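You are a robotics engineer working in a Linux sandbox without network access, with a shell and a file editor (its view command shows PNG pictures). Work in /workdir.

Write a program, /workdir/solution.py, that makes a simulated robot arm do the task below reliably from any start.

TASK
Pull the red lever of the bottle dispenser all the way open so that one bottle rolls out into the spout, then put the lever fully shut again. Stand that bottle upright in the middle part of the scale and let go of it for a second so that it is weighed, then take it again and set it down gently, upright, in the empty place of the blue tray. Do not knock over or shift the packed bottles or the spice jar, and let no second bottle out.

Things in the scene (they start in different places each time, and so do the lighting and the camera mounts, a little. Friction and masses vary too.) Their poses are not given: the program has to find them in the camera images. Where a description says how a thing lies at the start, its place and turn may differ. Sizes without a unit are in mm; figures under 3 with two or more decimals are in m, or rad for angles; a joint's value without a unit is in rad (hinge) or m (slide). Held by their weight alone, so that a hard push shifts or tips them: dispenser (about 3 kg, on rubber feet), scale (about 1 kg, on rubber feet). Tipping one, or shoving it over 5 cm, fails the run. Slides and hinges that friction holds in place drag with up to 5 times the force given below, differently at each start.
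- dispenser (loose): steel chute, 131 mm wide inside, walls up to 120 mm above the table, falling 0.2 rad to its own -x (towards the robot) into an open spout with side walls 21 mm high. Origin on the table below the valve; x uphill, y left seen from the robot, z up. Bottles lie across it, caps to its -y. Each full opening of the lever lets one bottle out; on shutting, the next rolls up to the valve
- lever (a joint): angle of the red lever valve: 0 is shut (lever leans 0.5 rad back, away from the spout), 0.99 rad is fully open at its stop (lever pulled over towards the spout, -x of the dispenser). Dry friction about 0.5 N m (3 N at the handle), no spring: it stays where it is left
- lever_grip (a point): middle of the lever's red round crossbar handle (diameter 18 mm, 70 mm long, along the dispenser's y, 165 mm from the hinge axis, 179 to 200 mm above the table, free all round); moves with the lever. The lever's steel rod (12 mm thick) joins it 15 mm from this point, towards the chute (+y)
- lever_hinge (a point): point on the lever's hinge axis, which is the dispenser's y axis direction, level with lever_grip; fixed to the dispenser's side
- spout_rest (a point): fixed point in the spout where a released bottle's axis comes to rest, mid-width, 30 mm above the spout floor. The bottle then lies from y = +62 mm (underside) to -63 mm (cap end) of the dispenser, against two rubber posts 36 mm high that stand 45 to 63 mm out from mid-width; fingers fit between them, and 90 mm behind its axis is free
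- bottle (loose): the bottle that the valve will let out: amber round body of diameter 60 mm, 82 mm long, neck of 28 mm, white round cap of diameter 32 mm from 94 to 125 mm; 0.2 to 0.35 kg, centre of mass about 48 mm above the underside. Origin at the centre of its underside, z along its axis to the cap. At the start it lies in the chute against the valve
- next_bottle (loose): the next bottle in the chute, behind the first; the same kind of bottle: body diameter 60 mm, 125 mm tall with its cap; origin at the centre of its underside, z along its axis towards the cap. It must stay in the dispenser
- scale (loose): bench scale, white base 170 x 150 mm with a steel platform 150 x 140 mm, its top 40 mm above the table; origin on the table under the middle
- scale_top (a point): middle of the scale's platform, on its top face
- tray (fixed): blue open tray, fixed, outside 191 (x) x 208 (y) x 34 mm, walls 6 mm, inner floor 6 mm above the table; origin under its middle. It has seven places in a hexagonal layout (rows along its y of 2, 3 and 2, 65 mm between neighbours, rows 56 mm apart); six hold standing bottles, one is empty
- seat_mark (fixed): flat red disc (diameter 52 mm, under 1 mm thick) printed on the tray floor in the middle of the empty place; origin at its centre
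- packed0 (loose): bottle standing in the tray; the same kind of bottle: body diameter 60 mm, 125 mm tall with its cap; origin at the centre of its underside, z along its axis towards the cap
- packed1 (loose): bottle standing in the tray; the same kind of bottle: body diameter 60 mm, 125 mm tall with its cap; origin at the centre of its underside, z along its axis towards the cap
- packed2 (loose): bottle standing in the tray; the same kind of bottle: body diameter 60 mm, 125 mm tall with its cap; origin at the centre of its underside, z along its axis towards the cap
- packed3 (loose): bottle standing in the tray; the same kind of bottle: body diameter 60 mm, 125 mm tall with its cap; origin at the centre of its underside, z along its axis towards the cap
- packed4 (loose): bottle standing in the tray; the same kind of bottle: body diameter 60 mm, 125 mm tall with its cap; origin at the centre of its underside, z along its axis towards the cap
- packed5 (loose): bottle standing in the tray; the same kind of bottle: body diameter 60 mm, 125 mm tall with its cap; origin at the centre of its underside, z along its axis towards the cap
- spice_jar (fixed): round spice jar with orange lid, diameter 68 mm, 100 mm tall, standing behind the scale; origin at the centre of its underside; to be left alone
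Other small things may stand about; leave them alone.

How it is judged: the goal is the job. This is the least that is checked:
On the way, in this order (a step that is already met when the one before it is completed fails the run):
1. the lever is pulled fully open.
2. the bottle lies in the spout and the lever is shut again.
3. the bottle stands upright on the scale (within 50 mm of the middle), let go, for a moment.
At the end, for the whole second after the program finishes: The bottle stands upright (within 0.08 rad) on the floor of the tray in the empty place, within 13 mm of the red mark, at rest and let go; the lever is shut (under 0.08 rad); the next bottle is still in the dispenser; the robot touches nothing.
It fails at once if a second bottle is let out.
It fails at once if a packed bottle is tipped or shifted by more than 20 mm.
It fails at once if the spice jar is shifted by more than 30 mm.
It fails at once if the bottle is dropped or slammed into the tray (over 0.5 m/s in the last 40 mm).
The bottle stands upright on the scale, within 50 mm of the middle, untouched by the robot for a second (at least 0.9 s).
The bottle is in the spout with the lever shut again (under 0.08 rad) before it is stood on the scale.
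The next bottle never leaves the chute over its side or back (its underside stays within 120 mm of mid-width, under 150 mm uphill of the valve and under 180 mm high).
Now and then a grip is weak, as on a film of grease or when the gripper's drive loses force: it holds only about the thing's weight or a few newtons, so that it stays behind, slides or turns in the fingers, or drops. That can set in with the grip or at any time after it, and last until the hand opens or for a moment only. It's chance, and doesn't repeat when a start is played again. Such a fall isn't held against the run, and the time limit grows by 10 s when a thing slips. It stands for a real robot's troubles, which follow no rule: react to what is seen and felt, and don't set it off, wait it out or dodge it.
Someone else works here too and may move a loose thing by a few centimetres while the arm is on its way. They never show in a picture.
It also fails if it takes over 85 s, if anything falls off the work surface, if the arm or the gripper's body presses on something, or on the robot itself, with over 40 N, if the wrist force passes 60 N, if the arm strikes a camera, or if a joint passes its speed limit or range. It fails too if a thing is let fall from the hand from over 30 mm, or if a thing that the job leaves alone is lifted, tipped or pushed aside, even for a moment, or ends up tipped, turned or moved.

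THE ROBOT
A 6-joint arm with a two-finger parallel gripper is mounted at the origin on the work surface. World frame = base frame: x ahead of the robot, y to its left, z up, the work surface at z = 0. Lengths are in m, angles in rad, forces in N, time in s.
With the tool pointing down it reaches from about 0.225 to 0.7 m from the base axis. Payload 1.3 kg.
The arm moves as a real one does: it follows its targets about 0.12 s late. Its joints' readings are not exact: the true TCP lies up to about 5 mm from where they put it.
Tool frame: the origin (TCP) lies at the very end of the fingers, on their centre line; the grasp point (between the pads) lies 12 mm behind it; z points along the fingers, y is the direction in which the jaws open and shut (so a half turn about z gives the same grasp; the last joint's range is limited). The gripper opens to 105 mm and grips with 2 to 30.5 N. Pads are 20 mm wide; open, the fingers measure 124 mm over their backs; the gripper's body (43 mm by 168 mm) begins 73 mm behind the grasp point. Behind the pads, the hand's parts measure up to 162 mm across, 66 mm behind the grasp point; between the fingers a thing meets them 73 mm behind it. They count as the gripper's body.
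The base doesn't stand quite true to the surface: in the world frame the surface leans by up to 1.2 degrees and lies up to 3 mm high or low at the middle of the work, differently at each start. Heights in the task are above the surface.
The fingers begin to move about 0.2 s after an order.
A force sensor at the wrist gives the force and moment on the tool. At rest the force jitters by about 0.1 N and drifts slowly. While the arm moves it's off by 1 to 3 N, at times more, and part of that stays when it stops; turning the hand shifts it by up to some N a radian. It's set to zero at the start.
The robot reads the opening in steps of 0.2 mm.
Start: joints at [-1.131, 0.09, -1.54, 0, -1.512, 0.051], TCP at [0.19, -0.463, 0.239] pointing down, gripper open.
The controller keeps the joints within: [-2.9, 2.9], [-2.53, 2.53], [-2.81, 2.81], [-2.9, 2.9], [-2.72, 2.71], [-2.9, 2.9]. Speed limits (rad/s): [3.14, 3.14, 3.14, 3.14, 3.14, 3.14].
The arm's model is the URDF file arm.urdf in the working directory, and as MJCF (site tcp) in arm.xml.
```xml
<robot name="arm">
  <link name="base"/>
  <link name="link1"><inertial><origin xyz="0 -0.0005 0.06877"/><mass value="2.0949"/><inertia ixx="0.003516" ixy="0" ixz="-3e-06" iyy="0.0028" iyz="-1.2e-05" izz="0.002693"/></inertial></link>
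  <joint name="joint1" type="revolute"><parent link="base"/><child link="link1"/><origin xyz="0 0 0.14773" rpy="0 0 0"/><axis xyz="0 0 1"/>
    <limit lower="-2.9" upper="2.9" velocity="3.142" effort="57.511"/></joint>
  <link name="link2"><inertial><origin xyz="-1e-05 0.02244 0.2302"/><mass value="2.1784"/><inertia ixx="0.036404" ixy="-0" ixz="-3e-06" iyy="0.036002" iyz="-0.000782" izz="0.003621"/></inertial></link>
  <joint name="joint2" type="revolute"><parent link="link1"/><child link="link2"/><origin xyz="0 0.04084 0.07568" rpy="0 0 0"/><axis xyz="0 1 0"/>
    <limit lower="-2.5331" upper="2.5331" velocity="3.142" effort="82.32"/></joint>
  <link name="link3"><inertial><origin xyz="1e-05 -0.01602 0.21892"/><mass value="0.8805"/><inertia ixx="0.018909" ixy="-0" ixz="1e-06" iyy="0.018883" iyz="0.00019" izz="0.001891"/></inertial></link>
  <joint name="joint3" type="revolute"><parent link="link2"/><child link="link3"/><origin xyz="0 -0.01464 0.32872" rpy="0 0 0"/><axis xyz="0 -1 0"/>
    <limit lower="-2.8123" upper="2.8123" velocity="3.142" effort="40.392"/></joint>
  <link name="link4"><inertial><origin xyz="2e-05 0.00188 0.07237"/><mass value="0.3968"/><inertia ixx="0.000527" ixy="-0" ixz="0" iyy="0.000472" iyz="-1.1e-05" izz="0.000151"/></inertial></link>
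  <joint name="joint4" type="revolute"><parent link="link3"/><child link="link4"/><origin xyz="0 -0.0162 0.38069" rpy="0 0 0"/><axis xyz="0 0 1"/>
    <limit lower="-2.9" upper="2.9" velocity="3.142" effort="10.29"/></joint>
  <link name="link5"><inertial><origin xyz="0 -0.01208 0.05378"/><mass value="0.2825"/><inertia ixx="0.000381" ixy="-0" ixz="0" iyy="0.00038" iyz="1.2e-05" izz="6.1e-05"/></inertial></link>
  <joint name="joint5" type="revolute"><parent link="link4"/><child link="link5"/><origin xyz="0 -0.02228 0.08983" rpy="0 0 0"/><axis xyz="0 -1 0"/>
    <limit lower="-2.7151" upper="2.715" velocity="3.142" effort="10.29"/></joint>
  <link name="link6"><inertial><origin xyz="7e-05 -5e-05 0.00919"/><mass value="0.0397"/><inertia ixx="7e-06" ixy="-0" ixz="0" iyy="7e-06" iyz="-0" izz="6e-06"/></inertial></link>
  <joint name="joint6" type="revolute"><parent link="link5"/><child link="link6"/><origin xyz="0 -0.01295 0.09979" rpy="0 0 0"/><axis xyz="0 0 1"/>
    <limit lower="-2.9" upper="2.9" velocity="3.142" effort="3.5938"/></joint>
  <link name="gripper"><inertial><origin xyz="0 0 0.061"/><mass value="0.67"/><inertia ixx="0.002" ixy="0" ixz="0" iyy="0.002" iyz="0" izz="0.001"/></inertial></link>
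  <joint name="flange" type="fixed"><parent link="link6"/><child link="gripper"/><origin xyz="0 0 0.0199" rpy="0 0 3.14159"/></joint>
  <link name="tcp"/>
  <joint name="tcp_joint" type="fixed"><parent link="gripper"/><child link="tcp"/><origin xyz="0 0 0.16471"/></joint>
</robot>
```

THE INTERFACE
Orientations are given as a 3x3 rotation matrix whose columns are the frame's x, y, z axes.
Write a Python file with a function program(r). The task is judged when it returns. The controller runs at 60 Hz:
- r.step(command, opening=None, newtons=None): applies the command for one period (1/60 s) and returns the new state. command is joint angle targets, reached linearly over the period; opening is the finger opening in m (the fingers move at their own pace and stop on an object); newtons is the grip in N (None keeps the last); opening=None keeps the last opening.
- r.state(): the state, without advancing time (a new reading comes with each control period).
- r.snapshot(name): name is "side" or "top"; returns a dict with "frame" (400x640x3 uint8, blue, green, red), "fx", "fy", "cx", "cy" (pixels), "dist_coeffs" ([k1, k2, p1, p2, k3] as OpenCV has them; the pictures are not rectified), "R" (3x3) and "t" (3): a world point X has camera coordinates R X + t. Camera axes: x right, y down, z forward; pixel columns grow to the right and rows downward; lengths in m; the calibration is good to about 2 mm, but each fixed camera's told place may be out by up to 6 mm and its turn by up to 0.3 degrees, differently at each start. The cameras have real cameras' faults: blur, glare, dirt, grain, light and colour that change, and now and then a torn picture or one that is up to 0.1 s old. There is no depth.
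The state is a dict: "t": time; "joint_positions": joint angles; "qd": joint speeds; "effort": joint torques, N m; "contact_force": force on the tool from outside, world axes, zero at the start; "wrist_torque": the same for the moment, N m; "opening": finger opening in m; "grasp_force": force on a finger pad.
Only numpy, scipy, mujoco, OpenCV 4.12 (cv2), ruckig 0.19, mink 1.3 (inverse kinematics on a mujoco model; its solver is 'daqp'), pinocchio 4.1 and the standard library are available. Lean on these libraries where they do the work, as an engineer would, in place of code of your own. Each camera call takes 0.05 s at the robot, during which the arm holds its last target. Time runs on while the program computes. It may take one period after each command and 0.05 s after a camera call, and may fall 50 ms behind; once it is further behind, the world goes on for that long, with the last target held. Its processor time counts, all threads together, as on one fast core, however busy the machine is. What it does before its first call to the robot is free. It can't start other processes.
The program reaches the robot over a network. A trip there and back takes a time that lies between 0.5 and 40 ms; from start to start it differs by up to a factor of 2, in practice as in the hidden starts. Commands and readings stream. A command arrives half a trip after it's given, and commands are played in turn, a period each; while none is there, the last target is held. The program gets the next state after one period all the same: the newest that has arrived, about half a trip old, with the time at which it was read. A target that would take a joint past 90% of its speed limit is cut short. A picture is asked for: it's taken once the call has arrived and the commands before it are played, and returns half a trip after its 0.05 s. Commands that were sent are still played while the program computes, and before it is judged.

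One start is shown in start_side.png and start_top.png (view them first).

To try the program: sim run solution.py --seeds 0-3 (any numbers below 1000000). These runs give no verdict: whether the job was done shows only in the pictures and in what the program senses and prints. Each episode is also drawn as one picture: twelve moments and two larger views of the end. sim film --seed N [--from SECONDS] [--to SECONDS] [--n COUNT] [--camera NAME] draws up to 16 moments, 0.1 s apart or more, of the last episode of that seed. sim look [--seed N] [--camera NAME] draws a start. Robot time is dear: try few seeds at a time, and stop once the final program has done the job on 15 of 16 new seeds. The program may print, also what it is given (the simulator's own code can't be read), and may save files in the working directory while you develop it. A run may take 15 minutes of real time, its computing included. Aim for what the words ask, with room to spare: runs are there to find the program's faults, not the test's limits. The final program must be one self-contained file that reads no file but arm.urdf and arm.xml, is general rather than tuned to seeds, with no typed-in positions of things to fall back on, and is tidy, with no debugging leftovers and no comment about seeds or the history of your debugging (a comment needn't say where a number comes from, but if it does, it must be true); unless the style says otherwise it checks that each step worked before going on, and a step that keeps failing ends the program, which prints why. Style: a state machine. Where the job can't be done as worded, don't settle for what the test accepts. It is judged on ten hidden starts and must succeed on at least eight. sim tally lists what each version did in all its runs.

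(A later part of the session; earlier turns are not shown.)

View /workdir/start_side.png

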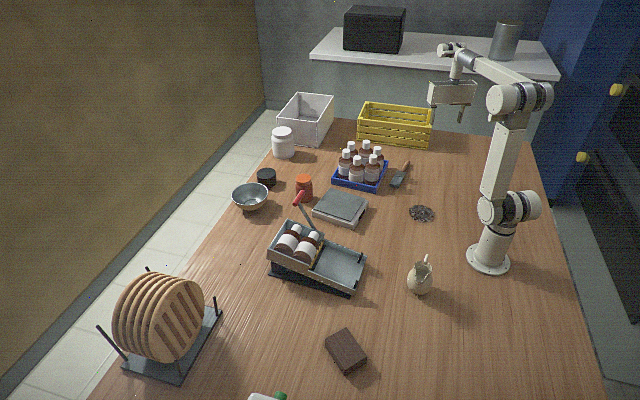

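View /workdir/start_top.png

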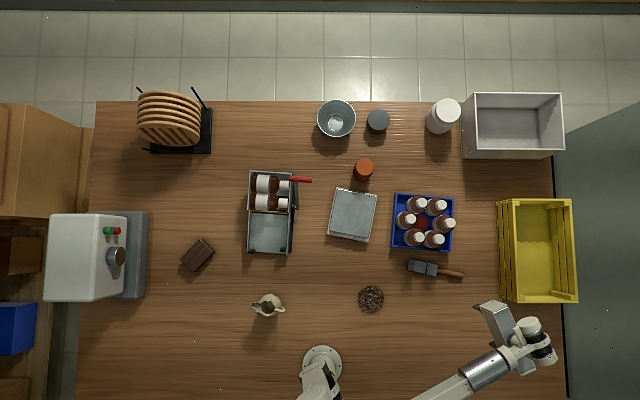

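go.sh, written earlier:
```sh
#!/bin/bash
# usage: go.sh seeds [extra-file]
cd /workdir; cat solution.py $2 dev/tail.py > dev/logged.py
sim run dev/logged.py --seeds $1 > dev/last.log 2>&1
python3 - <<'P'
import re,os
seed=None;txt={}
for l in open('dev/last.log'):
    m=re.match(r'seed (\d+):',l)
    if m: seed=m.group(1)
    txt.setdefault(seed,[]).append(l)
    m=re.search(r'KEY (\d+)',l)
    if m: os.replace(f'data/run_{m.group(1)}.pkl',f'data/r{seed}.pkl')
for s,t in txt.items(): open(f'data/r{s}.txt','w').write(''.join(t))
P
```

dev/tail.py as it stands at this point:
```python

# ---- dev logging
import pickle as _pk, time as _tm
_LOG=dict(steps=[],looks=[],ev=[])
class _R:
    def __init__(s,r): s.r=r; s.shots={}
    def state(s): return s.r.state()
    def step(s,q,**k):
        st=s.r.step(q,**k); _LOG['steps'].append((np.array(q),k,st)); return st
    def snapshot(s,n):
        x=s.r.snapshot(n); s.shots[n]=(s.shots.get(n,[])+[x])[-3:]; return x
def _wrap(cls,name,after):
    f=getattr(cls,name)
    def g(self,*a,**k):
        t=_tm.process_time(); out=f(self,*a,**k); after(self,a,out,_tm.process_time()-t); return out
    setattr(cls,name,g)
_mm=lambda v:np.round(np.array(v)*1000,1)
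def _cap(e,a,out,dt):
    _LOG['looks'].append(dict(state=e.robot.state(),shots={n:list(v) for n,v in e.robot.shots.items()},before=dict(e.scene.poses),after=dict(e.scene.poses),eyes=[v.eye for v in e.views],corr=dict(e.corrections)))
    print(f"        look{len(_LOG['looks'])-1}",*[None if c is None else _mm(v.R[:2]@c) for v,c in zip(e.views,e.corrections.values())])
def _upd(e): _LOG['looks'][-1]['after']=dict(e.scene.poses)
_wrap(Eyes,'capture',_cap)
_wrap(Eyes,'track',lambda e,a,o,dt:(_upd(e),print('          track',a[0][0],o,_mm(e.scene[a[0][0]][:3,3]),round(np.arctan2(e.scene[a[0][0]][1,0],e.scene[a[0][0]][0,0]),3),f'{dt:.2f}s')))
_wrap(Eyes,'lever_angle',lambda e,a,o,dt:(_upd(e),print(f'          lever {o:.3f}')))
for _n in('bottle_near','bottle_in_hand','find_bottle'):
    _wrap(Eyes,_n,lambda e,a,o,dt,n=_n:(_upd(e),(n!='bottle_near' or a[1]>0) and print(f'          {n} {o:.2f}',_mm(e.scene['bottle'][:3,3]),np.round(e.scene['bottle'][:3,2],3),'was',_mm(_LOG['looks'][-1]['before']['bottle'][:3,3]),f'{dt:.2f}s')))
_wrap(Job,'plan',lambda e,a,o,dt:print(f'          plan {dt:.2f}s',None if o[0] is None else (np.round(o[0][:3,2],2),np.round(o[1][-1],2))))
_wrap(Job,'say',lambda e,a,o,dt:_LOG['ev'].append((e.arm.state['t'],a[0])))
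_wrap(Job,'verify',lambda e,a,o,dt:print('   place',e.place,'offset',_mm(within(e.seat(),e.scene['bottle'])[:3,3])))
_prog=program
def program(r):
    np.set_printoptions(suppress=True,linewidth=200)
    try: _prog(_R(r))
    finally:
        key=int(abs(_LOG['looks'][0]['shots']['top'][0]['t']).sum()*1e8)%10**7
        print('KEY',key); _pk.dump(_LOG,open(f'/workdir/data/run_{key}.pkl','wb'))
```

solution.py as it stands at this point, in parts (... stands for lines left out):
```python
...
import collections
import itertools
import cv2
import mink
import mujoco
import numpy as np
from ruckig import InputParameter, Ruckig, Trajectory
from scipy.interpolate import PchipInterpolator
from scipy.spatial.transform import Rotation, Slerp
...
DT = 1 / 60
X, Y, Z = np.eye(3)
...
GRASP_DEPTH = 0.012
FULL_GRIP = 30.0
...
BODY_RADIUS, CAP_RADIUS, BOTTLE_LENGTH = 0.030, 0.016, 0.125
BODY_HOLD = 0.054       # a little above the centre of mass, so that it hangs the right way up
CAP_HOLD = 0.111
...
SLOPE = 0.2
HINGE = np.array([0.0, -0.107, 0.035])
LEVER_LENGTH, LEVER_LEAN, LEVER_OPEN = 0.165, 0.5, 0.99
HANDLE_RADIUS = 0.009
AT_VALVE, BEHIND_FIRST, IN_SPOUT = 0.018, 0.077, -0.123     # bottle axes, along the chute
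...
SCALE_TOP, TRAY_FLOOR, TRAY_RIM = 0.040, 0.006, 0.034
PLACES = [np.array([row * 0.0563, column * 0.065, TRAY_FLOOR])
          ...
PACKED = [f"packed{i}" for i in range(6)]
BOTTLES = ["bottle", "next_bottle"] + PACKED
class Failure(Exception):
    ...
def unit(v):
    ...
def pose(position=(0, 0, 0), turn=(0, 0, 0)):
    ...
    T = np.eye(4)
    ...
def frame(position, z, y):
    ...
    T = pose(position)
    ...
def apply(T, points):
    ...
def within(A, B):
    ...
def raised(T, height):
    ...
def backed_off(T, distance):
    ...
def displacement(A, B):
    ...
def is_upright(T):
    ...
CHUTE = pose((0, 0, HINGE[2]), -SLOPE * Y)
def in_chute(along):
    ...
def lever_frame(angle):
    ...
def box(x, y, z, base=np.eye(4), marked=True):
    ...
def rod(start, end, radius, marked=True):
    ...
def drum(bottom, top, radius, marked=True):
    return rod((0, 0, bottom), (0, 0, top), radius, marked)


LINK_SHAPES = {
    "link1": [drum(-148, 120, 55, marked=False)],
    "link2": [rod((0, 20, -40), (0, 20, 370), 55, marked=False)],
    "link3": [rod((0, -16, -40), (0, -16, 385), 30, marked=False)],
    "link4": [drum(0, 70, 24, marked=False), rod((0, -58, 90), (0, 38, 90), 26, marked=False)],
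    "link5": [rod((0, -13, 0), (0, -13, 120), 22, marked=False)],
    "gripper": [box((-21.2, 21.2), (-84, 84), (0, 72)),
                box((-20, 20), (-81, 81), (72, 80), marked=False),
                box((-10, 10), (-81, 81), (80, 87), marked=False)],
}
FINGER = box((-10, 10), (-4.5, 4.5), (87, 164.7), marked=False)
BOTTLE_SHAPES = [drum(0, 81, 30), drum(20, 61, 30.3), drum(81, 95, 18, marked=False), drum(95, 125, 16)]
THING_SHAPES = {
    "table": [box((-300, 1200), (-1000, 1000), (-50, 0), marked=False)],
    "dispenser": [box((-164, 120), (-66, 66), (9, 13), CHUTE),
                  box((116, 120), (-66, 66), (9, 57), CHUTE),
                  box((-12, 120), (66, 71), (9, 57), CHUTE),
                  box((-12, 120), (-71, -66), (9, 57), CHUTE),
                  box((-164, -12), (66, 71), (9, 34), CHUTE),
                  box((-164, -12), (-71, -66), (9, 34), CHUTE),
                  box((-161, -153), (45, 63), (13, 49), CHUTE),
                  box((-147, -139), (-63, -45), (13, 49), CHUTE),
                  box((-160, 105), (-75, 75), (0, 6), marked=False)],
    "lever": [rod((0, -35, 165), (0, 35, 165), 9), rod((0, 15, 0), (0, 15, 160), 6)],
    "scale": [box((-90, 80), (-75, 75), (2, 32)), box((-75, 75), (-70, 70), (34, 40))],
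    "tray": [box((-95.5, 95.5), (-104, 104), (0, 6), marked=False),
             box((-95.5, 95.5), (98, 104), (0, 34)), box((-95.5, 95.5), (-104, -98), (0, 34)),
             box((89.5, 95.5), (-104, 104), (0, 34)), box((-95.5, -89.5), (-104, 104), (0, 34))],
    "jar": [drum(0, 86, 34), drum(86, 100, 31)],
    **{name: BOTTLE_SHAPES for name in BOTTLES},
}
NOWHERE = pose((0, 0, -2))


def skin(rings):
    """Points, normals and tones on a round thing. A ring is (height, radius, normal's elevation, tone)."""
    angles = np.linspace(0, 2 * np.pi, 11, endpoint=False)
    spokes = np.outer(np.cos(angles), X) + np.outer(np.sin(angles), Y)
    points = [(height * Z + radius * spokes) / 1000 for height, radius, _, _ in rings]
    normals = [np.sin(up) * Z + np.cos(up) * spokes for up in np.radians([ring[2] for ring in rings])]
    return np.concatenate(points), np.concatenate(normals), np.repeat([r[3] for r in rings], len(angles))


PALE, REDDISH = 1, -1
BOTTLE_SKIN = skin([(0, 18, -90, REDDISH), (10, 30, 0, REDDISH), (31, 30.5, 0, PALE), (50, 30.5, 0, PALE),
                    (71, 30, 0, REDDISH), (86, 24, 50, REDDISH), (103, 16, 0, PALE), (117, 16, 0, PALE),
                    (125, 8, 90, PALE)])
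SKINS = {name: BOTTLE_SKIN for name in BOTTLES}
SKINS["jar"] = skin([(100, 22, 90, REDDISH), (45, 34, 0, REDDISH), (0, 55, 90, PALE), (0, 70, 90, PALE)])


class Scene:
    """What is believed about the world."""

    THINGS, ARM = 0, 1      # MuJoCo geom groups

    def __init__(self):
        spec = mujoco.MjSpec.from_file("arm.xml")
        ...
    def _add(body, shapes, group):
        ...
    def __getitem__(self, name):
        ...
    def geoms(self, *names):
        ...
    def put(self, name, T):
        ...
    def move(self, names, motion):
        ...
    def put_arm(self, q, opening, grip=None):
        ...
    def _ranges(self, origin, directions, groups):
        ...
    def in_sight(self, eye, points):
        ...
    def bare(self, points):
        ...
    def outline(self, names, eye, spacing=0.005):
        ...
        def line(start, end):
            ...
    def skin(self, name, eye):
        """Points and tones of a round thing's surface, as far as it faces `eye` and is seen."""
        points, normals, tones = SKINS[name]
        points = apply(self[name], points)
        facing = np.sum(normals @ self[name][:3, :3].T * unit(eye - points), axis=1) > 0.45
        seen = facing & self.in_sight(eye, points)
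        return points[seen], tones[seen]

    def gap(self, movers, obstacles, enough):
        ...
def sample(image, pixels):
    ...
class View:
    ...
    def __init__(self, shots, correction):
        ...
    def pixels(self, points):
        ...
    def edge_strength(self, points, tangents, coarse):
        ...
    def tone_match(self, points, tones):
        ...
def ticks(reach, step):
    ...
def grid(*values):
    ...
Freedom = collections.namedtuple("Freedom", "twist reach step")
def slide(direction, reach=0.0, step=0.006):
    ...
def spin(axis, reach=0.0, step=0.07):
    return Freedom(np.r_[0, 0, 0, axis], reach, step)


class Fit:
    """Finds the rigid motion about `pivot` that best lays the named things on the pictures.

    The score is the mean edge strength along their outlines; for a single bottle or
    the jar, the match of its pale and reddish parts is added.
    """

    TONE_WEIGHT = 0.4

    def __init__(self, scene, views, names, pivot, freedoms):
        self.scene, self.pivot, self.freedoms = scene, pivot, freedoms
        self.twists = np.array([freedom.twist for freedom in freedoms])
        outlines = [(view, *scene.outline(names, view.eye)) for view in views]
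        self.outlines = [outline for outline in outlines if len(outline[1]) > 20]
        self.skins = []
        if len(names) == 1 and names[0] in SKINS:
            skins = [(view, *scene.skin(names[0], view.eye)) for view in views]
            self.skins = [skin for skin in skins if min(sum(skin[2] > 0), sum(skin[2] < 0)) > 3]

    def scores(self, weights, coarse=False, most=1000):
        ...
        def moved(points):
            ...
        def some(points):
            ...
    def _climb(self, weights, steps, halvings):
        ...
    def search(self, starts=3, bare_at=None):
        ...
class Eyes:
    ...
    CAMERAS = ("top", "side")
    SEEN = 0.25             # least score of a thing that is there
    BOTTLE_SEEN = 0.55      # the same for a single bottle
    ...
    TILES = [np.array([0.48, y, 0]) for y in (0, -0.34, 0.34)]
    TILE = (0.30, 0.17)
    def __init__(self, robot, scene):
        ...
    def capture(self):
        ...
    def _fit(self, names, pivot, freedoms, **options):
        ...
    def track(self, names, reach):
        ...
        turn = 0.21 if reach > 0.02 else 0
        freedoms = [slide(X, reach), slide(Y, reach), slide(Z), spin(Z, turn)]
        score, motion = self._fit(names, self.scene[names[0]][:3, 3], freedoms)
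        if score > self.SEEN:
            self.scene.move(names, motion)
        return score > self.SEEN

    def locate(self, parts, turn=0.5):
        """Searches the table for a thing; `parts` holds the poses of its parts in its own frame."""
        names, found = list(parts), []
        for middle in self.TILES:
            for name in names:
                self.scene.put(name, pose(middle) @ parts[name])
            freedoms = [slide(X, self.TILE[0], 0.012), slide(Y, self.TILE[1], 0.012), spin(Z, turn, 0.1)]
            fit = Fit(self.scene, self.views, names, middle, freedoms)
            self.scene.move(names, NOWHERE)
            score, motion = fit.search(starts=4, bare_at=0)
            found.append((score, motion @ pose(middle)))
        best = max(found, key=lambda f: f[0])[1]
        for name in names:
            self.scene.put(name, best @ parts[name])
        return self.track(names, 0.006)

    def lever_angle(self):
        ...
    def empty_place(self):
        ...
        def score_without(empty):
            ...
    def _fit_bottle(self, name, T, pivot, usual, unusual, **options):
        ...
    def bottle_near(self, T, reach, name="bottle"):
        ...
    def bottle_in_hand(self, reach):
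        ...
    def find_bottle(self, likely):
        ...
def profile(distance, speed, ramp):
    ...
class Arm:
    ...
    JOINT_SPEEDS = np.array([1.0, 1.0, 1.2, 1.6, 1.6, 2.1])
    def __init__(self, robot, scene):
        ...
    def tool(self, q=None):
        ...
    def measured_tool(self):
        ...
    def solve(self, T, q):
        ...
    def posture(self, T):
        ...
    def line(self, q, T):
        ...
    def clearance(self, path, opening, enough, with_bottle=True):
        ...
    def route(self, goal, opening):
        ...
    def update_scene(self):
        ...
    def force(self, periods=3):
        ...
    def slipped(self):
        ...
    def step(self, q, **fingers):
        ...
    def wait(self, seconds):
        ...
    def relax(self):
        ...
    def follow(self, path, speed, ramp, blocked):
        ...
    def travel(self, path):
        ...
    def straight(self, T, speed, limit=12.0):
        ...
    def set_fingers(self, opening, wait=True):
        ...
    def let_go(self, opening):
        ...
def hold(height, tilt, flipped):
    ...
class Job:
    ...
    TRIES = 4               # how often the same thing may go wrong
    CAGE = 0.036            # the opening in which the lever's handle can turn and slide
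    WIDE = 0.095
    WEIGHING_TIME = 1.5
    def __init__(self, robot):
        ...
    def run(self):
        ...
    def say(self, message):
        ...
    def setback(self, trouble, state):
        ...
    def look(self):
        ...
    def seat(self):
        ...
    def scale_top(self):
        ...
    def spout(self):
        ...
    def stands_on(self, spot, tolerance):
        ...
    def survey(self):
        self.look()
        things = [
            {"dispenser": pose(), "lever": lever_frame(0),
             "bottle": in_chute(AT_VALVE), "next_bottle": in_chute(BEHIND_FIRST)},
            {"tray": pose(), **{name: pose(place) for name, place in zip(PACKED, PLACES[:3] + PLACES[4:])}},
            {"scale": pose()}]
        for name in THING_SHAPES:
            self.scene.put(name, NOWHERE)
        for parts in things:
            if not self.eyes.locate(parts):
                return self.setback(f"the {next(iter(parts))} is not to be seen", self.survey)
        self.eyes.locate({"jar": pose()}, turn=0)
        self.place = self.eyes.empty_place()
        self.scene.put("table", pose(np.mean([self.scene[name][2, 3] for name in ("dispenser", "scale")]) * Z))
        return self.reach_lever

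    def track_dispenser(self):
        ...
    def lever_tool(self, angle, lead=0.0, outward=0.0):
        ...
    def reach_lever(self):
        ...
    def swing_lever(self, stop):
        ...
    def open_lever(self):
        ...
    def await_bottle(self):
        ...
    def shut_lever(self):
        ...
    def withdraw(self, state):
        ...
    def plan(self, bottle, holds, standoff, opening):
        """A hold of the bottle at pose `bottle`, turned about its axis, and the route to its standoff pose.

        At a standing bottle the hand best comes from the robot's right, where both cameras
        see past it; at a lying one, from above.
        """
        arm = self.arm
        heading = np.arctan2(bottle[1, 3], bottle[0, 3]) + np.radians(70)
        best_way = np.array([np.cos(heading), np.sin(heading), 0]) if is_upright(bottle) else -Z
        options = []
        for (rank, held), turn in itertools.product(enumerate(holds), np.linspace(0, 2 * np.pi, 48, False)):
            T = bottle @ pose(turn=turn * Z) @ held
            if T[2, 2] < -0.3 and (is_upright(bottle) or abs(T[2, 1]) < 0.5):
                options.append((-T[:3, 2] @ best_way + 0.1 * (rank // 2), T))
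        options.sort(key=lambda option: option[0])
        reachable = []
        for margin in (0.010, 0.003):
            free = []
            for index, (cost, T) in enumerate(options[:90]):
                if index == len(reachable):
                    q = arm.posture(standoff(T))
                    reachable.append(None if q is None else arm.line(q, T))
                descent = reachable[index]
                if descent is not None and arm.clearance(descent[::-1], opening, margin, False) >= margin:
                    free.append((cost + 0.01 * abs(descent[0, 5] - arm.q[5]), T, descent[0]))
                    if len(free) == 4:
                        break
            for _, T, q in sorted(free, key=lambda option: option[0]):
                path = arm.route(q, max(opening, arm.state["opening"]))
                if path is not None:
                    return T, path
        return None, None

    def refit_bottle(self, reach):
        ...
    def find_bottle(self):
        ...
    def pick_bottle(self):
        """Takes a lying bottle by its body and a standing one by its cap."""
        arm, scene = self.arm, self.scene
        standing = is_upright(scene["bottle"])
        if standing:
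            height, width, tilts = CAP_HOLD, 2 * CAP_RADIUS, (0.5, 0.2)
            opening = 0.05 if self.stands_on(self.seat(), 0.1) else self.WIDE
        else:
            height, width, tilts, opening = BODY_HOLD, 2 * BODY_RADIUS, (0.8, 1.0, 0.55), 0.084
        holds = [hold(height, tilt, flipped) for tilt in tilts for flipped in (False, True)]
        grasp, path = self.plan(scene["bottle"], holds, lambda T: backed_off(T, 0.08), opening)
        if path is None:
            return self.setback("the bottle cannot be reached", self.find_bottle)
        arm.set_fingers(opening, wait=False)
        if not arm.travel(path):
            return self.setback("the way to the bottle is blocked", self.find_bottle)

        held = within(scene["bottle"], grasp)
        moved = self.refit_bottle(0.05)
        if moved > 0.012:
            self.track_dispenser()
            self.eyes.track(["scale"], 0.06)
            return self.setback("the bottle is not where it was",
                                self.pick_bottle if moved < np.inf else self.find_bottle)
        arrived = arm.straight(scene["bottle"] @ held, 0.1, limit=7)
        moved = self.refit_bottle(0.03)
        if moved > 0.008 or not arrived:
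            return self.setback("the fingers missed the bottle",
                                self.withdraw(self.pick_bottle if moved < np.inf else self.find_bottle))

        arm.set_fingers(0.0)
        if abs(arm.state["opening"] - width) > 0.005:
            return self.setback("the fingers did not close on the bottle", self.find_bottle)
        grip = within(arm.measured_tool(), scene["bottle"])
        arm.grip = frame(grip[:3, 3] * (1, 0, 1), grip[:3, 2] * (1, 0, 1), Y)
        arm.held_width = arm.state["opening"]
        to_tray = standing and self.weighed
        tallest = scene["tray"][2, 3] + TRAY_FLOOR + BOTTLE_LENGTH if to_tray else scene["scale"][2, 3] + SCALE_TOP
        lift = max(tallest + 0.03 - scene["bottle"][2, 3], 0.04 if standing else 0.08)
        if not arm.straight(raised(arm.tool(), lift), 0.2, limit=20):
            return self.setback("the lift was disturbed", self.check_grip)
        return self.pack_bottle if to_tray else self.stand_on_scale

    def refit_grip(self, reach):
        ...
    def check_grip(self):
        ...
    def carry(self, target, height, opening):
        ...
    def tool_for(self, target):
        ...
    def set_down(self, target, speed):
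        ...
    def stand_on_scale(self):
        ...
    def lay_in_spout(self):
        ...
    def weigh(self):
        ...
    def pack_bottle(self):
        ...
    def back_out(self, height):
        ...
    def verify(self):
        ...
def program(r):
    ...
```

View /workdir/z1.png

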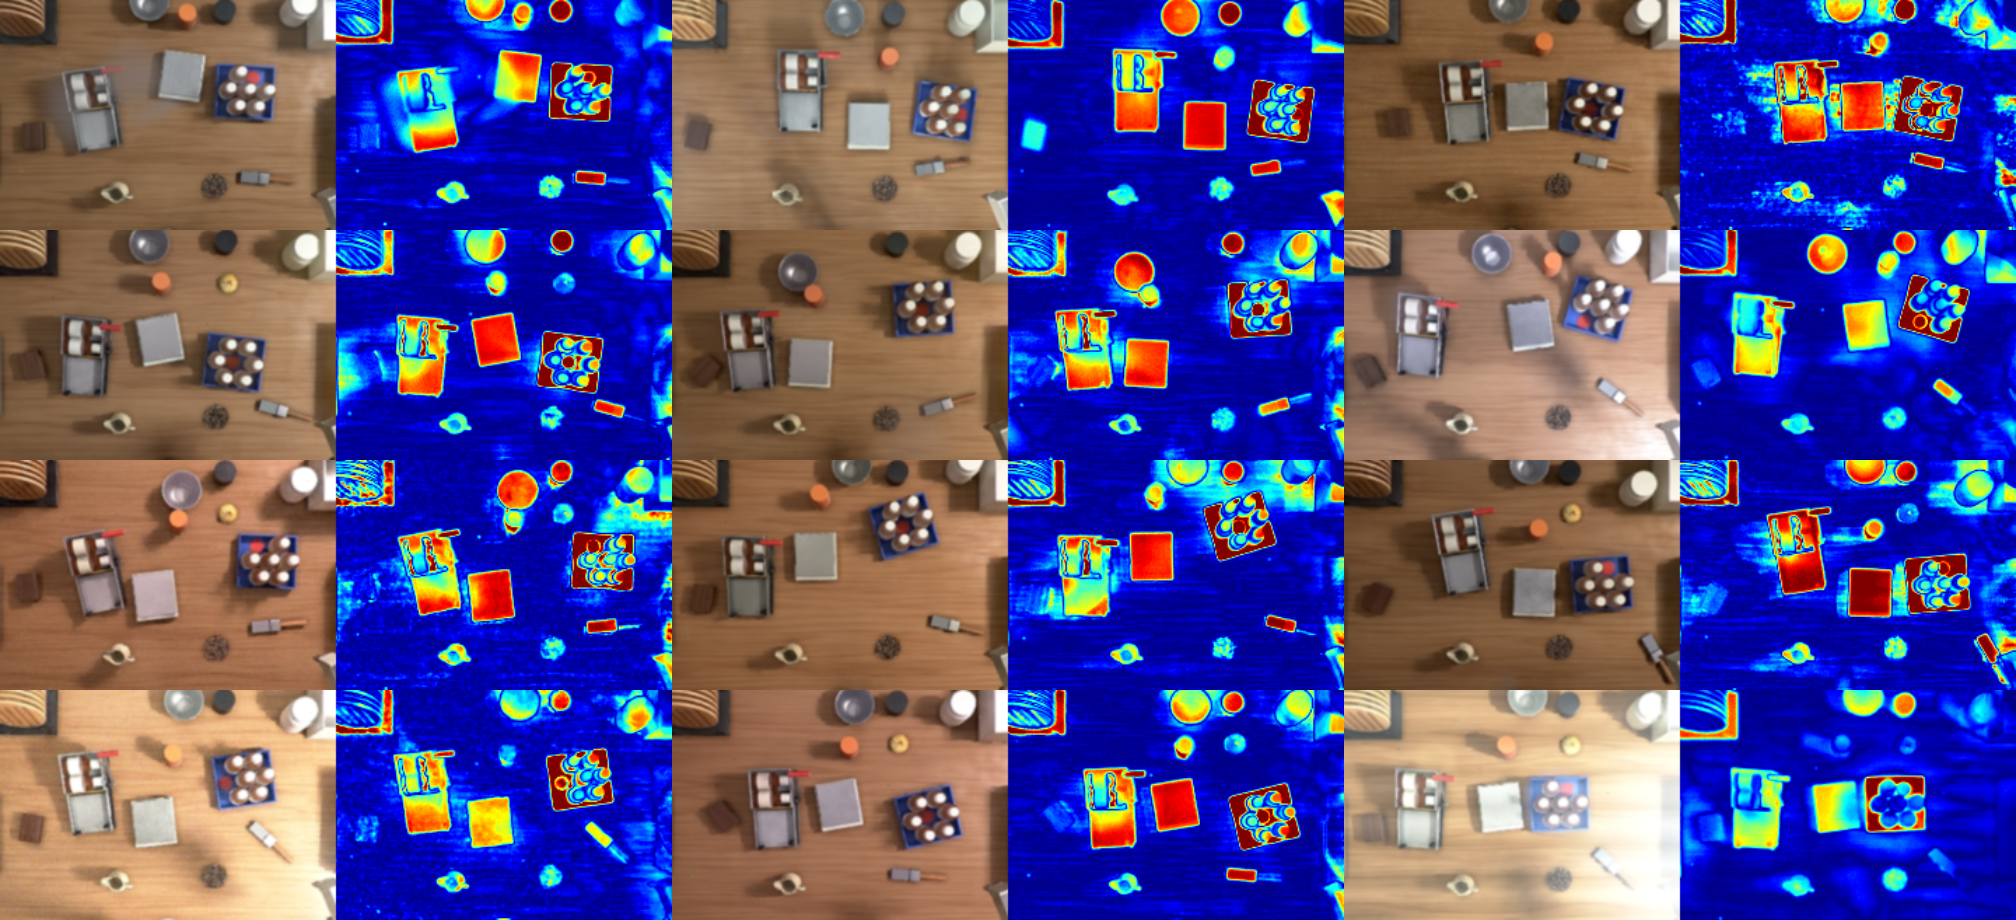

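```bash
cd /workdir; python3 - <<'E'
s=open('solution.py').read()
s=s.replace('''        self.eyes.locate({"jar": pose()}, turn=0)
''','').replace('''    "jar": [drum(0, 86, 34), drum(86, 100, 31)],
''','')
a=s.index('def skin(rings):');b=s.index('class Scene:')
s=s[:a]+'''def bottle_skin():
    """Points on a bottle, their normals, and their tones: 1 for white and -1 for amber."""
    rings = [  # height, radius, elevation of the normal, tone
        (0, 18, -90, -1), (10, 30, 0, -1), (31, 30.5, 0, 1), (50, 30.5, 0, 1), (71, 30, 0, -1),
        (86, 24, 50, -1), (103, 16, 0, 1), (117, 16, 0, 1), (125, 8, 90, 1)]
    angles = np.linspace(0, 2 * np.pi, 11, endpoint=False)
    spokes = np.outer(np.cos(angles), X) + np.outer(np.sin(angles), Y)
    points = [(height * Z + radius * spokes) / 1000 for height, radius, _, _ in rings]
    normals = [np.sin(up) * Z + np.cos(up) * spokes for up in np.radians([ring[2] for ring in rings])]
    return np.concatenate(points), np.concatenate(normals), np.repeat([r[3] for r in rings], len(angles))


BOTTLE_SKIN = bottle_skin()


'''+s[b:]
s=s.replace("a round thing's surface","a bottle's surface").replace('= SKINS[name]','= BOTTLE_SKIN').replace('names[0] in SKINS','names[0] in BOTTLES')
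s=s.replace('''for a single bottle or
    the jar, the match of its pale and reddish parts is added.''','''for a single bottle,
    the match of its white and amber bands is added.''')
s=s.replace('def locate(self, parts, turn=0.5):','def locate(self, parts):').replace('spin(Z, turn, 0.1)]\n            fit','spin(Z, 0.5, 0.1)]\n            fit')
s=s.replace('(0.8, 1.0, 0.55)','(0.9, 0.7, 1.1)').replace('0.1 * (rank // 2)','0.2 * (rank // 2)')
open('solution.py','w').write(s)
t=open('dev/tail.py').read().replace("    setattr(cls,name,g)","    g.__name__=name; setattr(cls,name,g)");open('dev/tail.py','w').write(t)
E
time dev/go.sh 0-3; cat dev/last.log
```

```text
seed 0: stopped at 58.57 s: the program stopped with an error, or used up its computing time (58.57 s, 2.63 s of it while the program computed)
  peaks (forces smoothed over 0.04 s; joint_speed as a share of its limit): {'wrist_N': 17.59, 'joint_speed': 0.67}
  printed:
    Traceback (most recent call last):
      File "/workdir/dev/logged.py", line 1268, in program
        print('KEY',key); _pk.dump(_LOG,open(f'/workdir/data/run_{key}.pkl','wb'))
                          ~~~~~~~~^^^^^^^^^^^^^^^^^^^^^^^^^^^^^^^^^^^^^^^^^^^^^^^^
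    OSError: [Errno 27] File too large
      0.0 s  survey
            look0 [0.9 4.5] [ 3.  -2.6]
              track dispenser True [524.6 268.    2.6] 0.131 0.03s
              track tray True [ 567.4 -275.5   -2.3] -0.044 0.04s
              track scale True [630.8 -51.   -0.4] -0.124 0.03s
      0.1 s  reach_lever
            look1 [2.5 5.4] [ 1.3 -4.6]
              track dispenser True [526.1 266.5   3.8] 0.131 0.09s
              lever -0.003
            look2 [3.  6.6] [-0.8 -4.5]
              track dispenser True [527.2 266.9   3.4] 0.136 0.13s
              lever 0.000
      7.3 s  open_lever
     10.6 s  DBG drag 6.5 end 10.5 to_go -0.041 angle 0.999 outward 1.1
            look3 [3.  6.5] [ 0.1 -3.3]
              track dispenser True [525.8 266.5   1.9] 0.14 0.11s
              lever 0.988
     11.3 s  await_bottle
              bottle_near 0.83 [389.2 309.6  57.6] [ 0.127 -0.992  0.   ] was [391.  310.9  56.1] 0.11s
     11.3 s  shut_lever
     15.1 s  DBG drag 6.2 end 11.4 to_go -0.013 angle -0.002 outward 4.8
            look4 [2.8 6.6] [-1.5 -3.9]
              track dispenser True [527.6 266.5   3.8] 0.14 0.08s
              lever 0.001
     17.2 s  pick_bottle
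              plan 0.06s (array([ 0.08,  0.64, -0.77]), array([ 0.13, -0.14, -2.15,  0.78, -1.09,  1.14]))
            look5 [3.4 5.9] [ 0.2 -4.3]
              bottle_near 0.81 [389.9 308.8  57.2] [ 0.127 -0.992  0.   ] was [389.2 309.6  57.6] 0.09s
            look6 [3.7 5.8] [-1.2 -3.8]
              bottle_near 0.76 [389.6 308.   56.5] [ 0.14 -0.99  0.  ] was [389.9 308.8  57.2] 0.08s
     22.9 s  stand_on_scale
              plan 0.03s (array([ 0.3 ,  0.73, -0.62]), array([-0.41,  0.56, -1.38,  0.93, -1.36, -1.88]))
            look7 [2.3 5.7] [-0.2 -5. ]
              bottle_in_hand 0.81 [630.5 -51.4  83.2] [-0.002  0.002  1.   ] was [631.1 -50.   86.3] 0.10s
              track scale True [631.1 -51.8   1.9] -0.124 0.09s
     27.8 s  DBG touched True height -0.1 force [-0.4 -0.2  4.4]
     29.3 s  weigh
            look8 [1.7 5.6] [ 1.2 -4.5]
              bottle_near 0.81 [633.6 -53.7  39.9] [0. 0. 1.] was [631.7 -51.4  41.8] 0.04s
              track scale True [630.4 -51.4   2.3] -0.138 0.07s
     30.8 s  pick_bottle
              plan 0.03s (array([ 0.18,  0.44, -0.88]), array([-0.32,  0.44, -1.23,  0.5 , -1.45, -1.55]))
            look9 [2.4 5.8] [ 1.6 -5.5]
              bottle_near 0.77 [633.6 -54.   40.6] [0. 0. 1.] was [633.6 -53.7  39.9] 0.05s
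            look10 [2.5 5.8] [ 1.4 -4.6]
              bottle_near 0.73 [632.8 -54.4  40.3] [0. 0. 1.] was [633.6 -54.   40.6] 0.07s
     35.4 s  the lift was disturbed
     35.4 s  check_grip
            look11 [2.4 5.2] [ 1. -6.]
     35.9 s  the bottle has left the hand
     35.9 s  find_bottle
            look12 [2.1 4.6] [ 1.2 -4.3]
              track dispenser True [525.8 266.5   4.9] 0.131 0.09s
              lever -0.001
              track scale True [631.5 -52.1   1.1] -0.124 0.08s
              bottle_near 0.70 [631.7 -52.7  59.7] [0. 0. 1.] was [631.7 -54.2  71.7] 0.07s
              bottle_near 0.40 [385.9 329.4  19.1] [ 0.159 -0.956  0.247] was [631.7 -54.2  71.7] 0.16s
              bottle_near 0.50 [ 614.3 -318.    -9.4] [0. 0. 1.] was [631.7 -54.2  71.7] 0.08s
              find_bottle 0.70 [631.7 -52.7  59.7] [0. 0. 1.] was [631.7 -54.2  71.7] 0.30s
     39.9 s  pick_bottle
              plan 0.02s (array([ 0.18,  0.44, -0.88]), array([-0.32,  0.42, -1.2 ,  0.5 , -1.49, -1.53]))
            look13 [2.1 6.1] [ 1.8 -5.8]
              bottle_near 0.79 [633.5 -53.5  41.3] [0. 0. 1.] was [631.7 -52.7  59.7] 0.08s
              track dispenser True [525.4 266.1   6.8] 0.131 0.12s
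              lever -0.001
              track scale True [629.6 -52.1   2.6] -0.133 0.10s
     42.4 s  the bottle is not where it was
     42.4 s  pick_bottle
              plan 0.02s (array([ 0.18,  0.44, -0.88]), array([-0.32,  0.44, -1.23,  0.5 , -1.46, -1.55]))
            look14 [2.1 6.6] [ 1.3 -6.3]
              bottle_near 0.79 [632.8 -53.5  42.8] [0. 0. 1.] was [633.5 -53.5  41.3] 0.06s
            look15 [2.8 5.8] [ 1.8 -4.6]
              bottle_near 0.73 [633.5 -54.6  39.4] [0. 0. 1.] was [632.8 -53.5  42.8] 0.07s
     47.9 s  pack_bottle
              plan 0.03s (array([ 0.35,  0.32, -0.88]), array([-0.62,  0.61, -0.88,  0.49, -1.54, -1.35]))
            look16 [1.2 6.6] [ 1.4 -4.6]
              bottle_in_hand 0.59 [ 622.5 -310.   159.1] [-0.  0.  1.] was [ 622.2 -310.2  159. ] 0.10s
              track tray True [ 567.8 -274.8   -0. ] -0.053 0.05s
            look17 [1.2 6.5] [ 1.  -5.5]
              bottle_in_hand 0.68 [ 621.9 -309.4  113.2] [ 0. -0.  1.] was [ 621.6 -309.7  110.8] 0.12s
              track tray True [ 569.2 -275.1   -0.8] -0.04 0.04s
     56.4 s  DBG touched True height -0.7 force [-0.4  0.3  4.7]
     57.9 s  verify
            look18 [0.8 6.9] [ 0.5 -6. ]
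              bottle_near 0.87 [ 625.1 -308.7    5. ] [0. 0. 1.] was [ 624.3 -309.1    4.6] 0.04s
              track tray True [ 568.5 -274.4    2.6] -0.049 0.05s
              track dispenser True [526.1 267.2   8.2] 0.131 0.14s
              lever 0.001
     58.0 s  done: the bottle stands 2.1 mm from the mark, the lever is at 0.001 rad
       place [ 0.0563 -0.0325  0.006 ] offset [ 1.9  1.  -3.7]
    KEY 9924368
seed 1: ran (46.81 s, 2.26 s of it while the program computed)
  peaks (forces smoothed over 0.04 s; joint_speed as a share of its limit): {'wrist_N': 15.81, 'joint_speed': 0.67}
  printed:
      0.0 s  survey
            look0 [ 9.  -2.1] [-1.3  1.9]
              track dispenser True [604.1 134.5  -6.4] -0.023 0.03s
              track tray True [ 510.  -385.    -1.1] -0.139 0.04s
              track scale True [ 460.5 -110.2   -0.8] -0.019 0.02s
      0.1 s  reach_lever
            look1 [ 8.7 -3.1] [-0.7  0. ]
              track dispenser True [603.4 134.5  -3. ] -0.023 0.09s
              lever -0.000
            look2 [10.3 -3.4] [-0.7  0. ]
              track dispenser True [603.8 133.   -4.9] -0.023 0.11s
              lever -0.000
      6.7 s  open_lever
      9.9 s  DBG drag 6.0 end 10.4 to_go -0.018 angle 0.980 outward 0.9
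            look3 [10.2 -3.8] [0.4 0.3]
              track dispenser True [601.5 134.5  -2.3] -0.014 0.09s
              lever 0.965
     10.6 s  await_bottle
              bottle_near 0.88 [474.7 198.   52. ] [-0.027 -1.     0.   ] was [476.1 198.   47.8] 0.08s
     10.6 s  shut_lever
     14.4 s  DBG drag 5.6 end 11.3 to_go -0.033 angle -0.024 outward 4.5
            look4 [11.  -3.4] [-0.1  0. ]
              track dispenser True [603.8 133.4  -3.4] -0.019 0.08s
              lever -0.014
     16.4 s  pick_bottle
              plan 0.03s (array([ 0.07,  0.62, -0.78]), array([-0.13,  0.12, -1.89,  0.72, -1.24,  1.16]))
            look5 [ 9.1 -3.6] [-1.1 -0.7]
              bottle_near 0.86 [475.5 197.6  52.3] [-0.033 -0.999  0.   ] was [474.7 198.   52. ] 0.13s
            look6 [ 9.4 -3.5] [-1.7 -0.6]
              bottle_near 0.85 [474.8 199.1  53.5] [-0.014 -1.     0.   ] was [475.5 197.6  52.3] 0.09s
     21.9 s  stand_on_scale
              plan 0.03s (array([ 0.4 ,  0.67, -0.62]), array([-0.67,  0.15, -1.89,  0.92, -1.37, -2.02]))
            look7 [ 9.  -3.5] [-0.4 -1.4]
              bottle_in_hand 0.87 [ 461.2 -111.    85.7] [-0.003  0.003  1.   ] was [ 461.6 -110.4   86. ] 0.13s
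              track scale True [ 462.  -109.5   -2.3] -0.01 0.11s
     26.7 s  DBG touched True height 3.4 force [-0.9 -0.6  5.6]
     28.2 s  weigh
            look8 [ 9.3 -3.5] [ 0.8 -0.4]
              bottle_near 0.89 [ 464.9 -110.6   40.4] [0. 0. 1.] was [ 462.7 -109.1   41.2] 0.08s
              track scale True [ 461.2 -110.2   -3.4] -0.014 0.10s
     29.7 s  pick_bottle
              plan 0.02s (array([ 0.24,  0.42, -0.88]), array([-0.55, -0.01, -1.74,  0.5 , -1.44, -1.67]))
            look9 [ 9.  -3.5] [ 0.4 -0.5]
              bottle_near 0.88 [ 465.3 -110.2   40. ] [0. 0. 1.] was [ 464.9 -110.6   40.4] 0.07s
            look10 [ 9.3 -3.6] [-0.3  0.7]
              bottle_near 0.86 [ 465.7 -110.2   38.9] [0. 0. 1.] was [ 465.3 -110.2   40. ] 0.06s
     34.7 s  pack_bottle
              plan 0.03s (array([ 0.42,  0.24, -0.88]), array([-0.89,  0.55, -0.97,  0.49, -1.54, -1.4 ]))
            look11 [ 9.5 -2.7] [0.3 0.7]
              bottle_in_hand 0.81 [ 501.7 -448.7  161.1] [-0.     0.001  1.   ] was [ 501.3 -448.9  160.4] 0.14s
              track tray True [ 509.2 -386.9   -1.1] -0.139 0.05s
            look12 [ 9.8 -2.5] [0.1 1.4]
              bottle_in_hand 0.82 [ 500.5 -450.4  110.3] [-0.  0.  1.] was [ 500.4 -450.5  109.8] 0.09s
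              track tray True [ 509.2 -386.5   -1.5] -0.135 0.04s
     43.2 s  DBG touched True height 0.5 force [-0.7  1.1  4.4]
     44.7 s  verify
            look13 [10.1 -2.6] [-0.5  1.5]
              bottle_near 0.88 [ 502.3 -450.4    4.2] [0. 0. 1.] was [ 501.6 -450.4    5. ] 0.04s
              track tray True [ 509.6 -387.2   -2.6] -0.126 0.04s
              track dispenser True [603.8 133.7  -6. ] -0.019 0.10s
              lever -0.015
     44.9 s  done: the bottle stands 1.6 mm from the mark, the lever is at -0.015 rad
       place [ 0.    -0.065  0.006] offset [0.7 1.4 0.8]
    KEY 922667
seed 2: stopped at 47.38 s: the program stopped with an error, or used up its computing time (47.38 s, 2.23 s of it while the program computed)
  peaks (forces smoothed over 0.04 s; joint_speed as a share of its limit): {'wrist_N': 17.01, 'joint_speed': 0.67}; upsets: ['scale was moved 19 mm at 9.2 s']
  printed:
    Traceback (most recent call last):
      File "/workdir/dev/logged.py", line 1268, in program
        print('KEY',key); _pk.dump(_LOG,open(f'/workdir/data/run_{key}.pkl','wb'))
                          ~~~~~~~~^^^^^^^^^^^^^^^^^^^^^^^^^^^^^^^^^^^^^^^^^^^^^^^^
    OSError: [Errno 27] File too large
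      0.0 s  survey
            look0 [-0.7  6.8] [12.6 -3. ]
              track dispenser True [550.5 168.8   1.9] 0.067 0.03s
              track tray True [ 507.  -285.2   -3.8] -0.187 0.05s
              track scale True [521.2 -51.4   1.1] 0.054 0.03s
      0.1 s  reach_lever
            look1 [2.  8.6] [10.9 -4.4]
              track dispenser True [551.2 166.1   1.5] 0.062 0.14s
              lever 0.006
            look2 [3.1 8.6] [10.6 -3.5]
              track dispenser True [552.4 165.4  -1.1] 0.062 0.10s
              lever 0.014
      6.9 s  open_lever
     10.2 s  DBG drag 6.1 end 10.1 to_go -0.041 angle 1.001 outward 0.8
            look3 [2.5 8.5] [11.1 -2.2]
              track dispenser True [549.8 165.8  -3. ] 0.067 0.13s
              lever 0.980
     10.8 s  await_bottle
              bottle_near 0.92 [416.5 219.   50.1] [ 0.073 -0.997  0.   ] was [419.7 219.2  51.6] 0.06s
     10.8 s  shut_lever
     14.6 s  DBG drag 6.8 end 11.2 to_go -0.016 angle -0.006 outward 5.0
            look4 [2.9 8.3] [ 9.8 -1.9]
              track dispenser True [552.8 166.1  -2.6] 0.062 0.12s
              lever 0.019
     16.7 s  pick_bottle
              plan 0.11s (array([ 0.11,  0.63, -0.77]), array([-0.11, -0.08, -2.11,  0.76, -1.18,  0.99]))
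            look5 [2.8 6.6] [ 9.8 -3.5]
              bottle_near 0.89 [418.  218.2  52. ] [ 0.079 -0.997  0.   ] was [416.5 219.   50.1] 0.11s
            look6 [2.4 7.3] [12.2 -3.1]
              bottle_near 0.88 [416.8 218.2  52. ] [ 0.073 -0.997  0.   ] was [418.  218.2  52. ] 0.10s
     22.3 s  stand_on_scale
              plan 0.02s (array([ 0.35,  0.7 , -0.62]), array([-0.49,  0.24, -1.79,  0.94, -1.31, -1.95]))
            look7 [1.6 7.4] [11.6 -3.7]
              bottle_in_hand 0.92 [520.9 -51.6  85.3] [-0.002  0.002  1.   ] was [521.4 -50.6  87.3] 0.10s
              track scale True [538.5 -60.4   1.9] 0.059 0.08s
     24.6 s  the bottle or the scale has shifted
     24.6 s  stand_on_scale
              plan 0.02s (array([ 0.35,  0.7 , -0.62]), array([-0.49,  0.29, -1.72,  0.94, -1.32, -1.94]))
            look8 [1.7 8.1] [12.2 -3.1]
              bottle_in_hand 0.91 [538.8 -60.5  85.5] [-0. -0.  1.] was [538.6 -60.9  86.7] 0.08s
              track scale True [537.8 -60.    1.5] 0.059 0.07s
     28.7 s  DBG touched True height -3.0 force [-0.  -0.5  5.4]
     30.2 s  weigh
            look9 [0.8 7.9] [11.4 -3. ]
              bottle_near 0.95 [540.  -62.8  37. ] [0. 0. 1.] was [538.5 -59.8  38.5] 0.05s
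              track scale True [538.1 -59.3   2.3] 0.054 0.06s
     31.7 s  pick_bottle
              plan 0.02s (array([ 0.18,  0.44, -0.88]), array([-0.39,  0.19, -1.54,  0.51, -1.43, -1.64]))
            look10 [0.8 7.9] [10.7 -3.1]
              bottle_near 0.91 [540.  -62.4  37.4] [0. 0. 1.] was [540.  -62.8  37. ] 0.06s
            look11 [1.4 8.3] [10.6 -3.1]
              bottle_near 0.89 [540.3 -63.5  36.6] [0. 0. 1.] was [540.  -62.4  37.4] 0.08s
     36.9 s  pack_bottle
              plan 0.03s (array([ 0.36,  0.32, -0.88]), array([-0.7 ,  0.26, -1.35,  0.5 , -1.47, -1.46]))
            look12 [0.3 7.5] [10.9 -3.4]
              bottle_in_hand 0.81 [ 508.3 -283.7  159.8] [-0.  0.  1.] was [ 507.  -284.9  157.5] 0.07s
              track tray True [ 508.5 -286.8   -5.6] -0.196 0.03s
            look13 [0.  7.5] [11.2 -2.9]
              bottle_in_hand 0.78 [ 509.4 -286.   105.6] [-0.  0.  1.] was [ 508.6 -286.8  105.4] 0.11s
              track tray True [ 507.7 -287.1   -5.6] -0.191 0.04s
     45.2 s  DBG touched True height 1.2 force [-1.  -0.1  5.2]
     46.7 s  verify
            look14 [-0.5  8.1] [12.3 -2.9]
              bottle_near 0.90 [ 508.2 -288.8    1.2] [0. 0. 1.] was [ 508.6 -287.3    1.6] 0.05s
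              track tray True [ 507.  -285.2   -4.1] -0.204 0.04s
              track dispenser True [550.1 169.5   2.3] 0.071 0.12s
              lever 0.011
     46.9 s  done: the bottle stands 3.8 mm from the mark, the lever is at 0.011 rad
       place [0.    0.    0.006] offset [ 1.9 -3.2 -0.7]
    KEY 3304506
seed 3: stopped at 46.98 s: the program stopped with an error, or used up its computing time (46.98 s, 2.52 s of it while the program computed)
  peaks (forces smoothed over 0.04 s; joint_speed as a share of its limit): {'wrist_N': 18.01, 'joint_speed': 0.67}; upsets: ['scale was moved 25 mm at 3.3 s']
  printed:
    Traceback (most recent call last):
      File "/workdir/dev/logged.py", line 1268, in program
        print('KEY',key); _pk.dump(_LOG,open(f'/workdir/data/run_{key}.pkl','wb'))
                          ~~~~~~~~^^^^^^^^^^^^^^^^^^^^^^^^^^^^^^^^^^^^^^^^^^^^^^^^
    OSError: [Errno 27] File too large
      0.0 s  survey
            look0 [-6.   0.9] [-0.6  7.5]
              track dispenser True [472.5 303.2  -8.2] -0.099 0.05s
              track tray True [ 427.5 -229.8   -9.8] -0.136 0.05s
              track scale True [516.4  36.8  -7.1] 0.181 0.04s
      0.1 s  reach_lever
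            look1 [-2.7  1.2] [0.5 4.3]
              track dispenser True [472.5 300.2  -7.1] -0.104 0.12s
              lever 0.012
            look2 [-2.1  1.6] [0.8 3.6]
              track dispenser True [472.5 299.5  -6.7] -0.104 0.11s
              lever 0.019
      7.3 s  open_lever
     10.7 s  DBG drag 6.0 end 10.3 to_go -0.048 angle 1.002 outward -0.2
            look3 [-1.9  1.7] [0.8 3.3]
              track dispenser True [471.  298.8  -6.7] -0.095 0.09s
              lever 0.995
     11.3 s  await_bottle
              bottle_near 0.86 [349.  371.1  42.6] [-0.107 -0.994  0.   ] was [350.5 374.5  46. ] 0.08s
     11.3 s  shut_lever
     14.9 s  DBG drag 7.0 end 13.2 to_go 0.002 angle 0.008 outward 5.8
            look4 [-1.  2.] [0.6 2.9]
              track dispenser True [473.2 298.   -7.1] -0.099 0.09s
              lever 0.004
     17.0 s  pick_bottle
              plan 0.07s (array([ 0.22,  0.6 , -0.77]), array([ 0.44, -0.43, -2.41,  0.71, -0.76, -1.52]))
            look5 [-1.1  1.6] [0.4 0.9]
              bottle_near 0.84 [349.5 369.3  44.5] [-0.101 -0.995  0.   ] was [349.  371.1  42.6] 0.10s
            look6 [-0.9  1.3] [1.1 1.3]
              bottle_near 0.78 [348.8 370.5  45.6] [-0.089 -0.996  0.   ] was [349.5 369.3  44.5] 0.09s
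     22.4 s  stand_on_scale
              plan 0.02s (array([ 0.16,  0.77, -0.62]), array([-0.33,  0.29, -1.75,  0.92, -1.37,  1.13]))
            look7 [-2.1  1.7] [0.8 2. ]
              bottle_in_hand 0.83 [516.5  36.8  80.3] [-0.003  0.002  1.   ] was [516.6  37.2  79.1] 0.12s
              track scale True [503.2  55.5  -2.2] 0.181 0.09s
     24.5 s  the bottle or the scale has shifted
     24.5 s  stand_on_scale
              plan 0.02s (array([ 0.16,  0.77, -0.62]), array([-0.3 ,  0.23, -1.81,  0.93, -1.35,  1.15]))
            look8 [-2.6  1.9] [0.8 2.1]
              bottle_in_hand 0.86 [503.6  55.9  82.4] [-0.  0.  1.] was [503.5  55.3  82.8] 0.12s
              track scale True [503.6  55.5  -1.9] 0.181 0.06s
     28.5 s  DBG touched True height 0.7 force [-0.2 -0.3  5.3]
     29.9 s  weigh
            look9 [-2.5  2.1] [1.5 3.4]
              bottle_near 0.89 [504.7  54.7  35.8] [0. 0. 1.] was [504.3  55.9  38.8] 0.07s
              track scale True [502.9  55.1  -3.7] 0.181 0.10s
     31.4 s  pick_bottle
              plan 0.02s (array([ 0.12,  0.46, -0.88]), array([-0.19,  0.04, -1.7 ,  0.51, -1.39,  1.55]))
            look10 [-1.9  2.4] [1.8 2.6]
              bottle_near 0.83 [503.5  54.4  36.2] [0. 0. 1.] was [504.7  54.7  35.8] 0.08s
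            look11 [-2.3  2.6] [2.2 2. ]
              bottle_near 0.81 [503.2  53.2  36.2] [0. 0. 1.] was [503.5  54.4  36.2] 0.05s
     36.5 s  pack_bottle
              plan 0.03s (array([ 0.34,  0.34, -0.88]), array([-0.72, -0.01, -1.66,  0.5 , -1.47,  1.6 ]))
            look12 [-3.2  1.9] [0.1 5.4]
              bottle_in_hand 0.67 [ 427.9 -229.7  152.5] [-0.     0.001  1.   ] was [ 427.9 -229.7  151.7] 0.08s
              track tray True [ 427.5 -231.6   -8.6] -0.131 0.03s
            look13 [-3.8  1.9] [0.2 5.5]
              bottle_in_hand 0.70 [ 428.3 -230.9  101.3] [-0.  0.  1.] was [ 427.5 -231.7  102.4] 0.07s
              track tray True [ 427.1 -231.3   -8.2] -0.131 0.03s
     44.9 s  DBG touched True height 0.7 force [-1.1 -0.3  7.1]
     46.4 s  verify
            look14 [-4.2  2.1] [1.  5.3]
              bottle_near 0.81 [ 428.9 -234.2   -4.6] [0. 0. 1.] was [ 428.2 -231.6   -1.6] 0.04s
              track tray True [ 426.4 -230.9   -6.8] -0.131 0.03s
              track dispenser True [472.5 300.6  -7.9] -0.099 0.11s
              lever 0.008
     46.5 s  done: the bottle stands 4.2 mm from the mark, the lever is at 0.008 rad
       place [0.    0.    0.006] offset [ 3.  -3.  -3.8]
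    KEY 9037234
seed 0 drawn, picture: /workdir/pics/film_18_0.png
seed 1 drawn, picture: /workdir/pics/film_18_1.png
seed 2 drawn, picture: /workdir/pics/film_18_2.png
seed 3 drawn, picture: /workdir/pics/film_18_3.png
4 run

real	2m7.869s
user	0m0.071s
sys	0m0.017s
```

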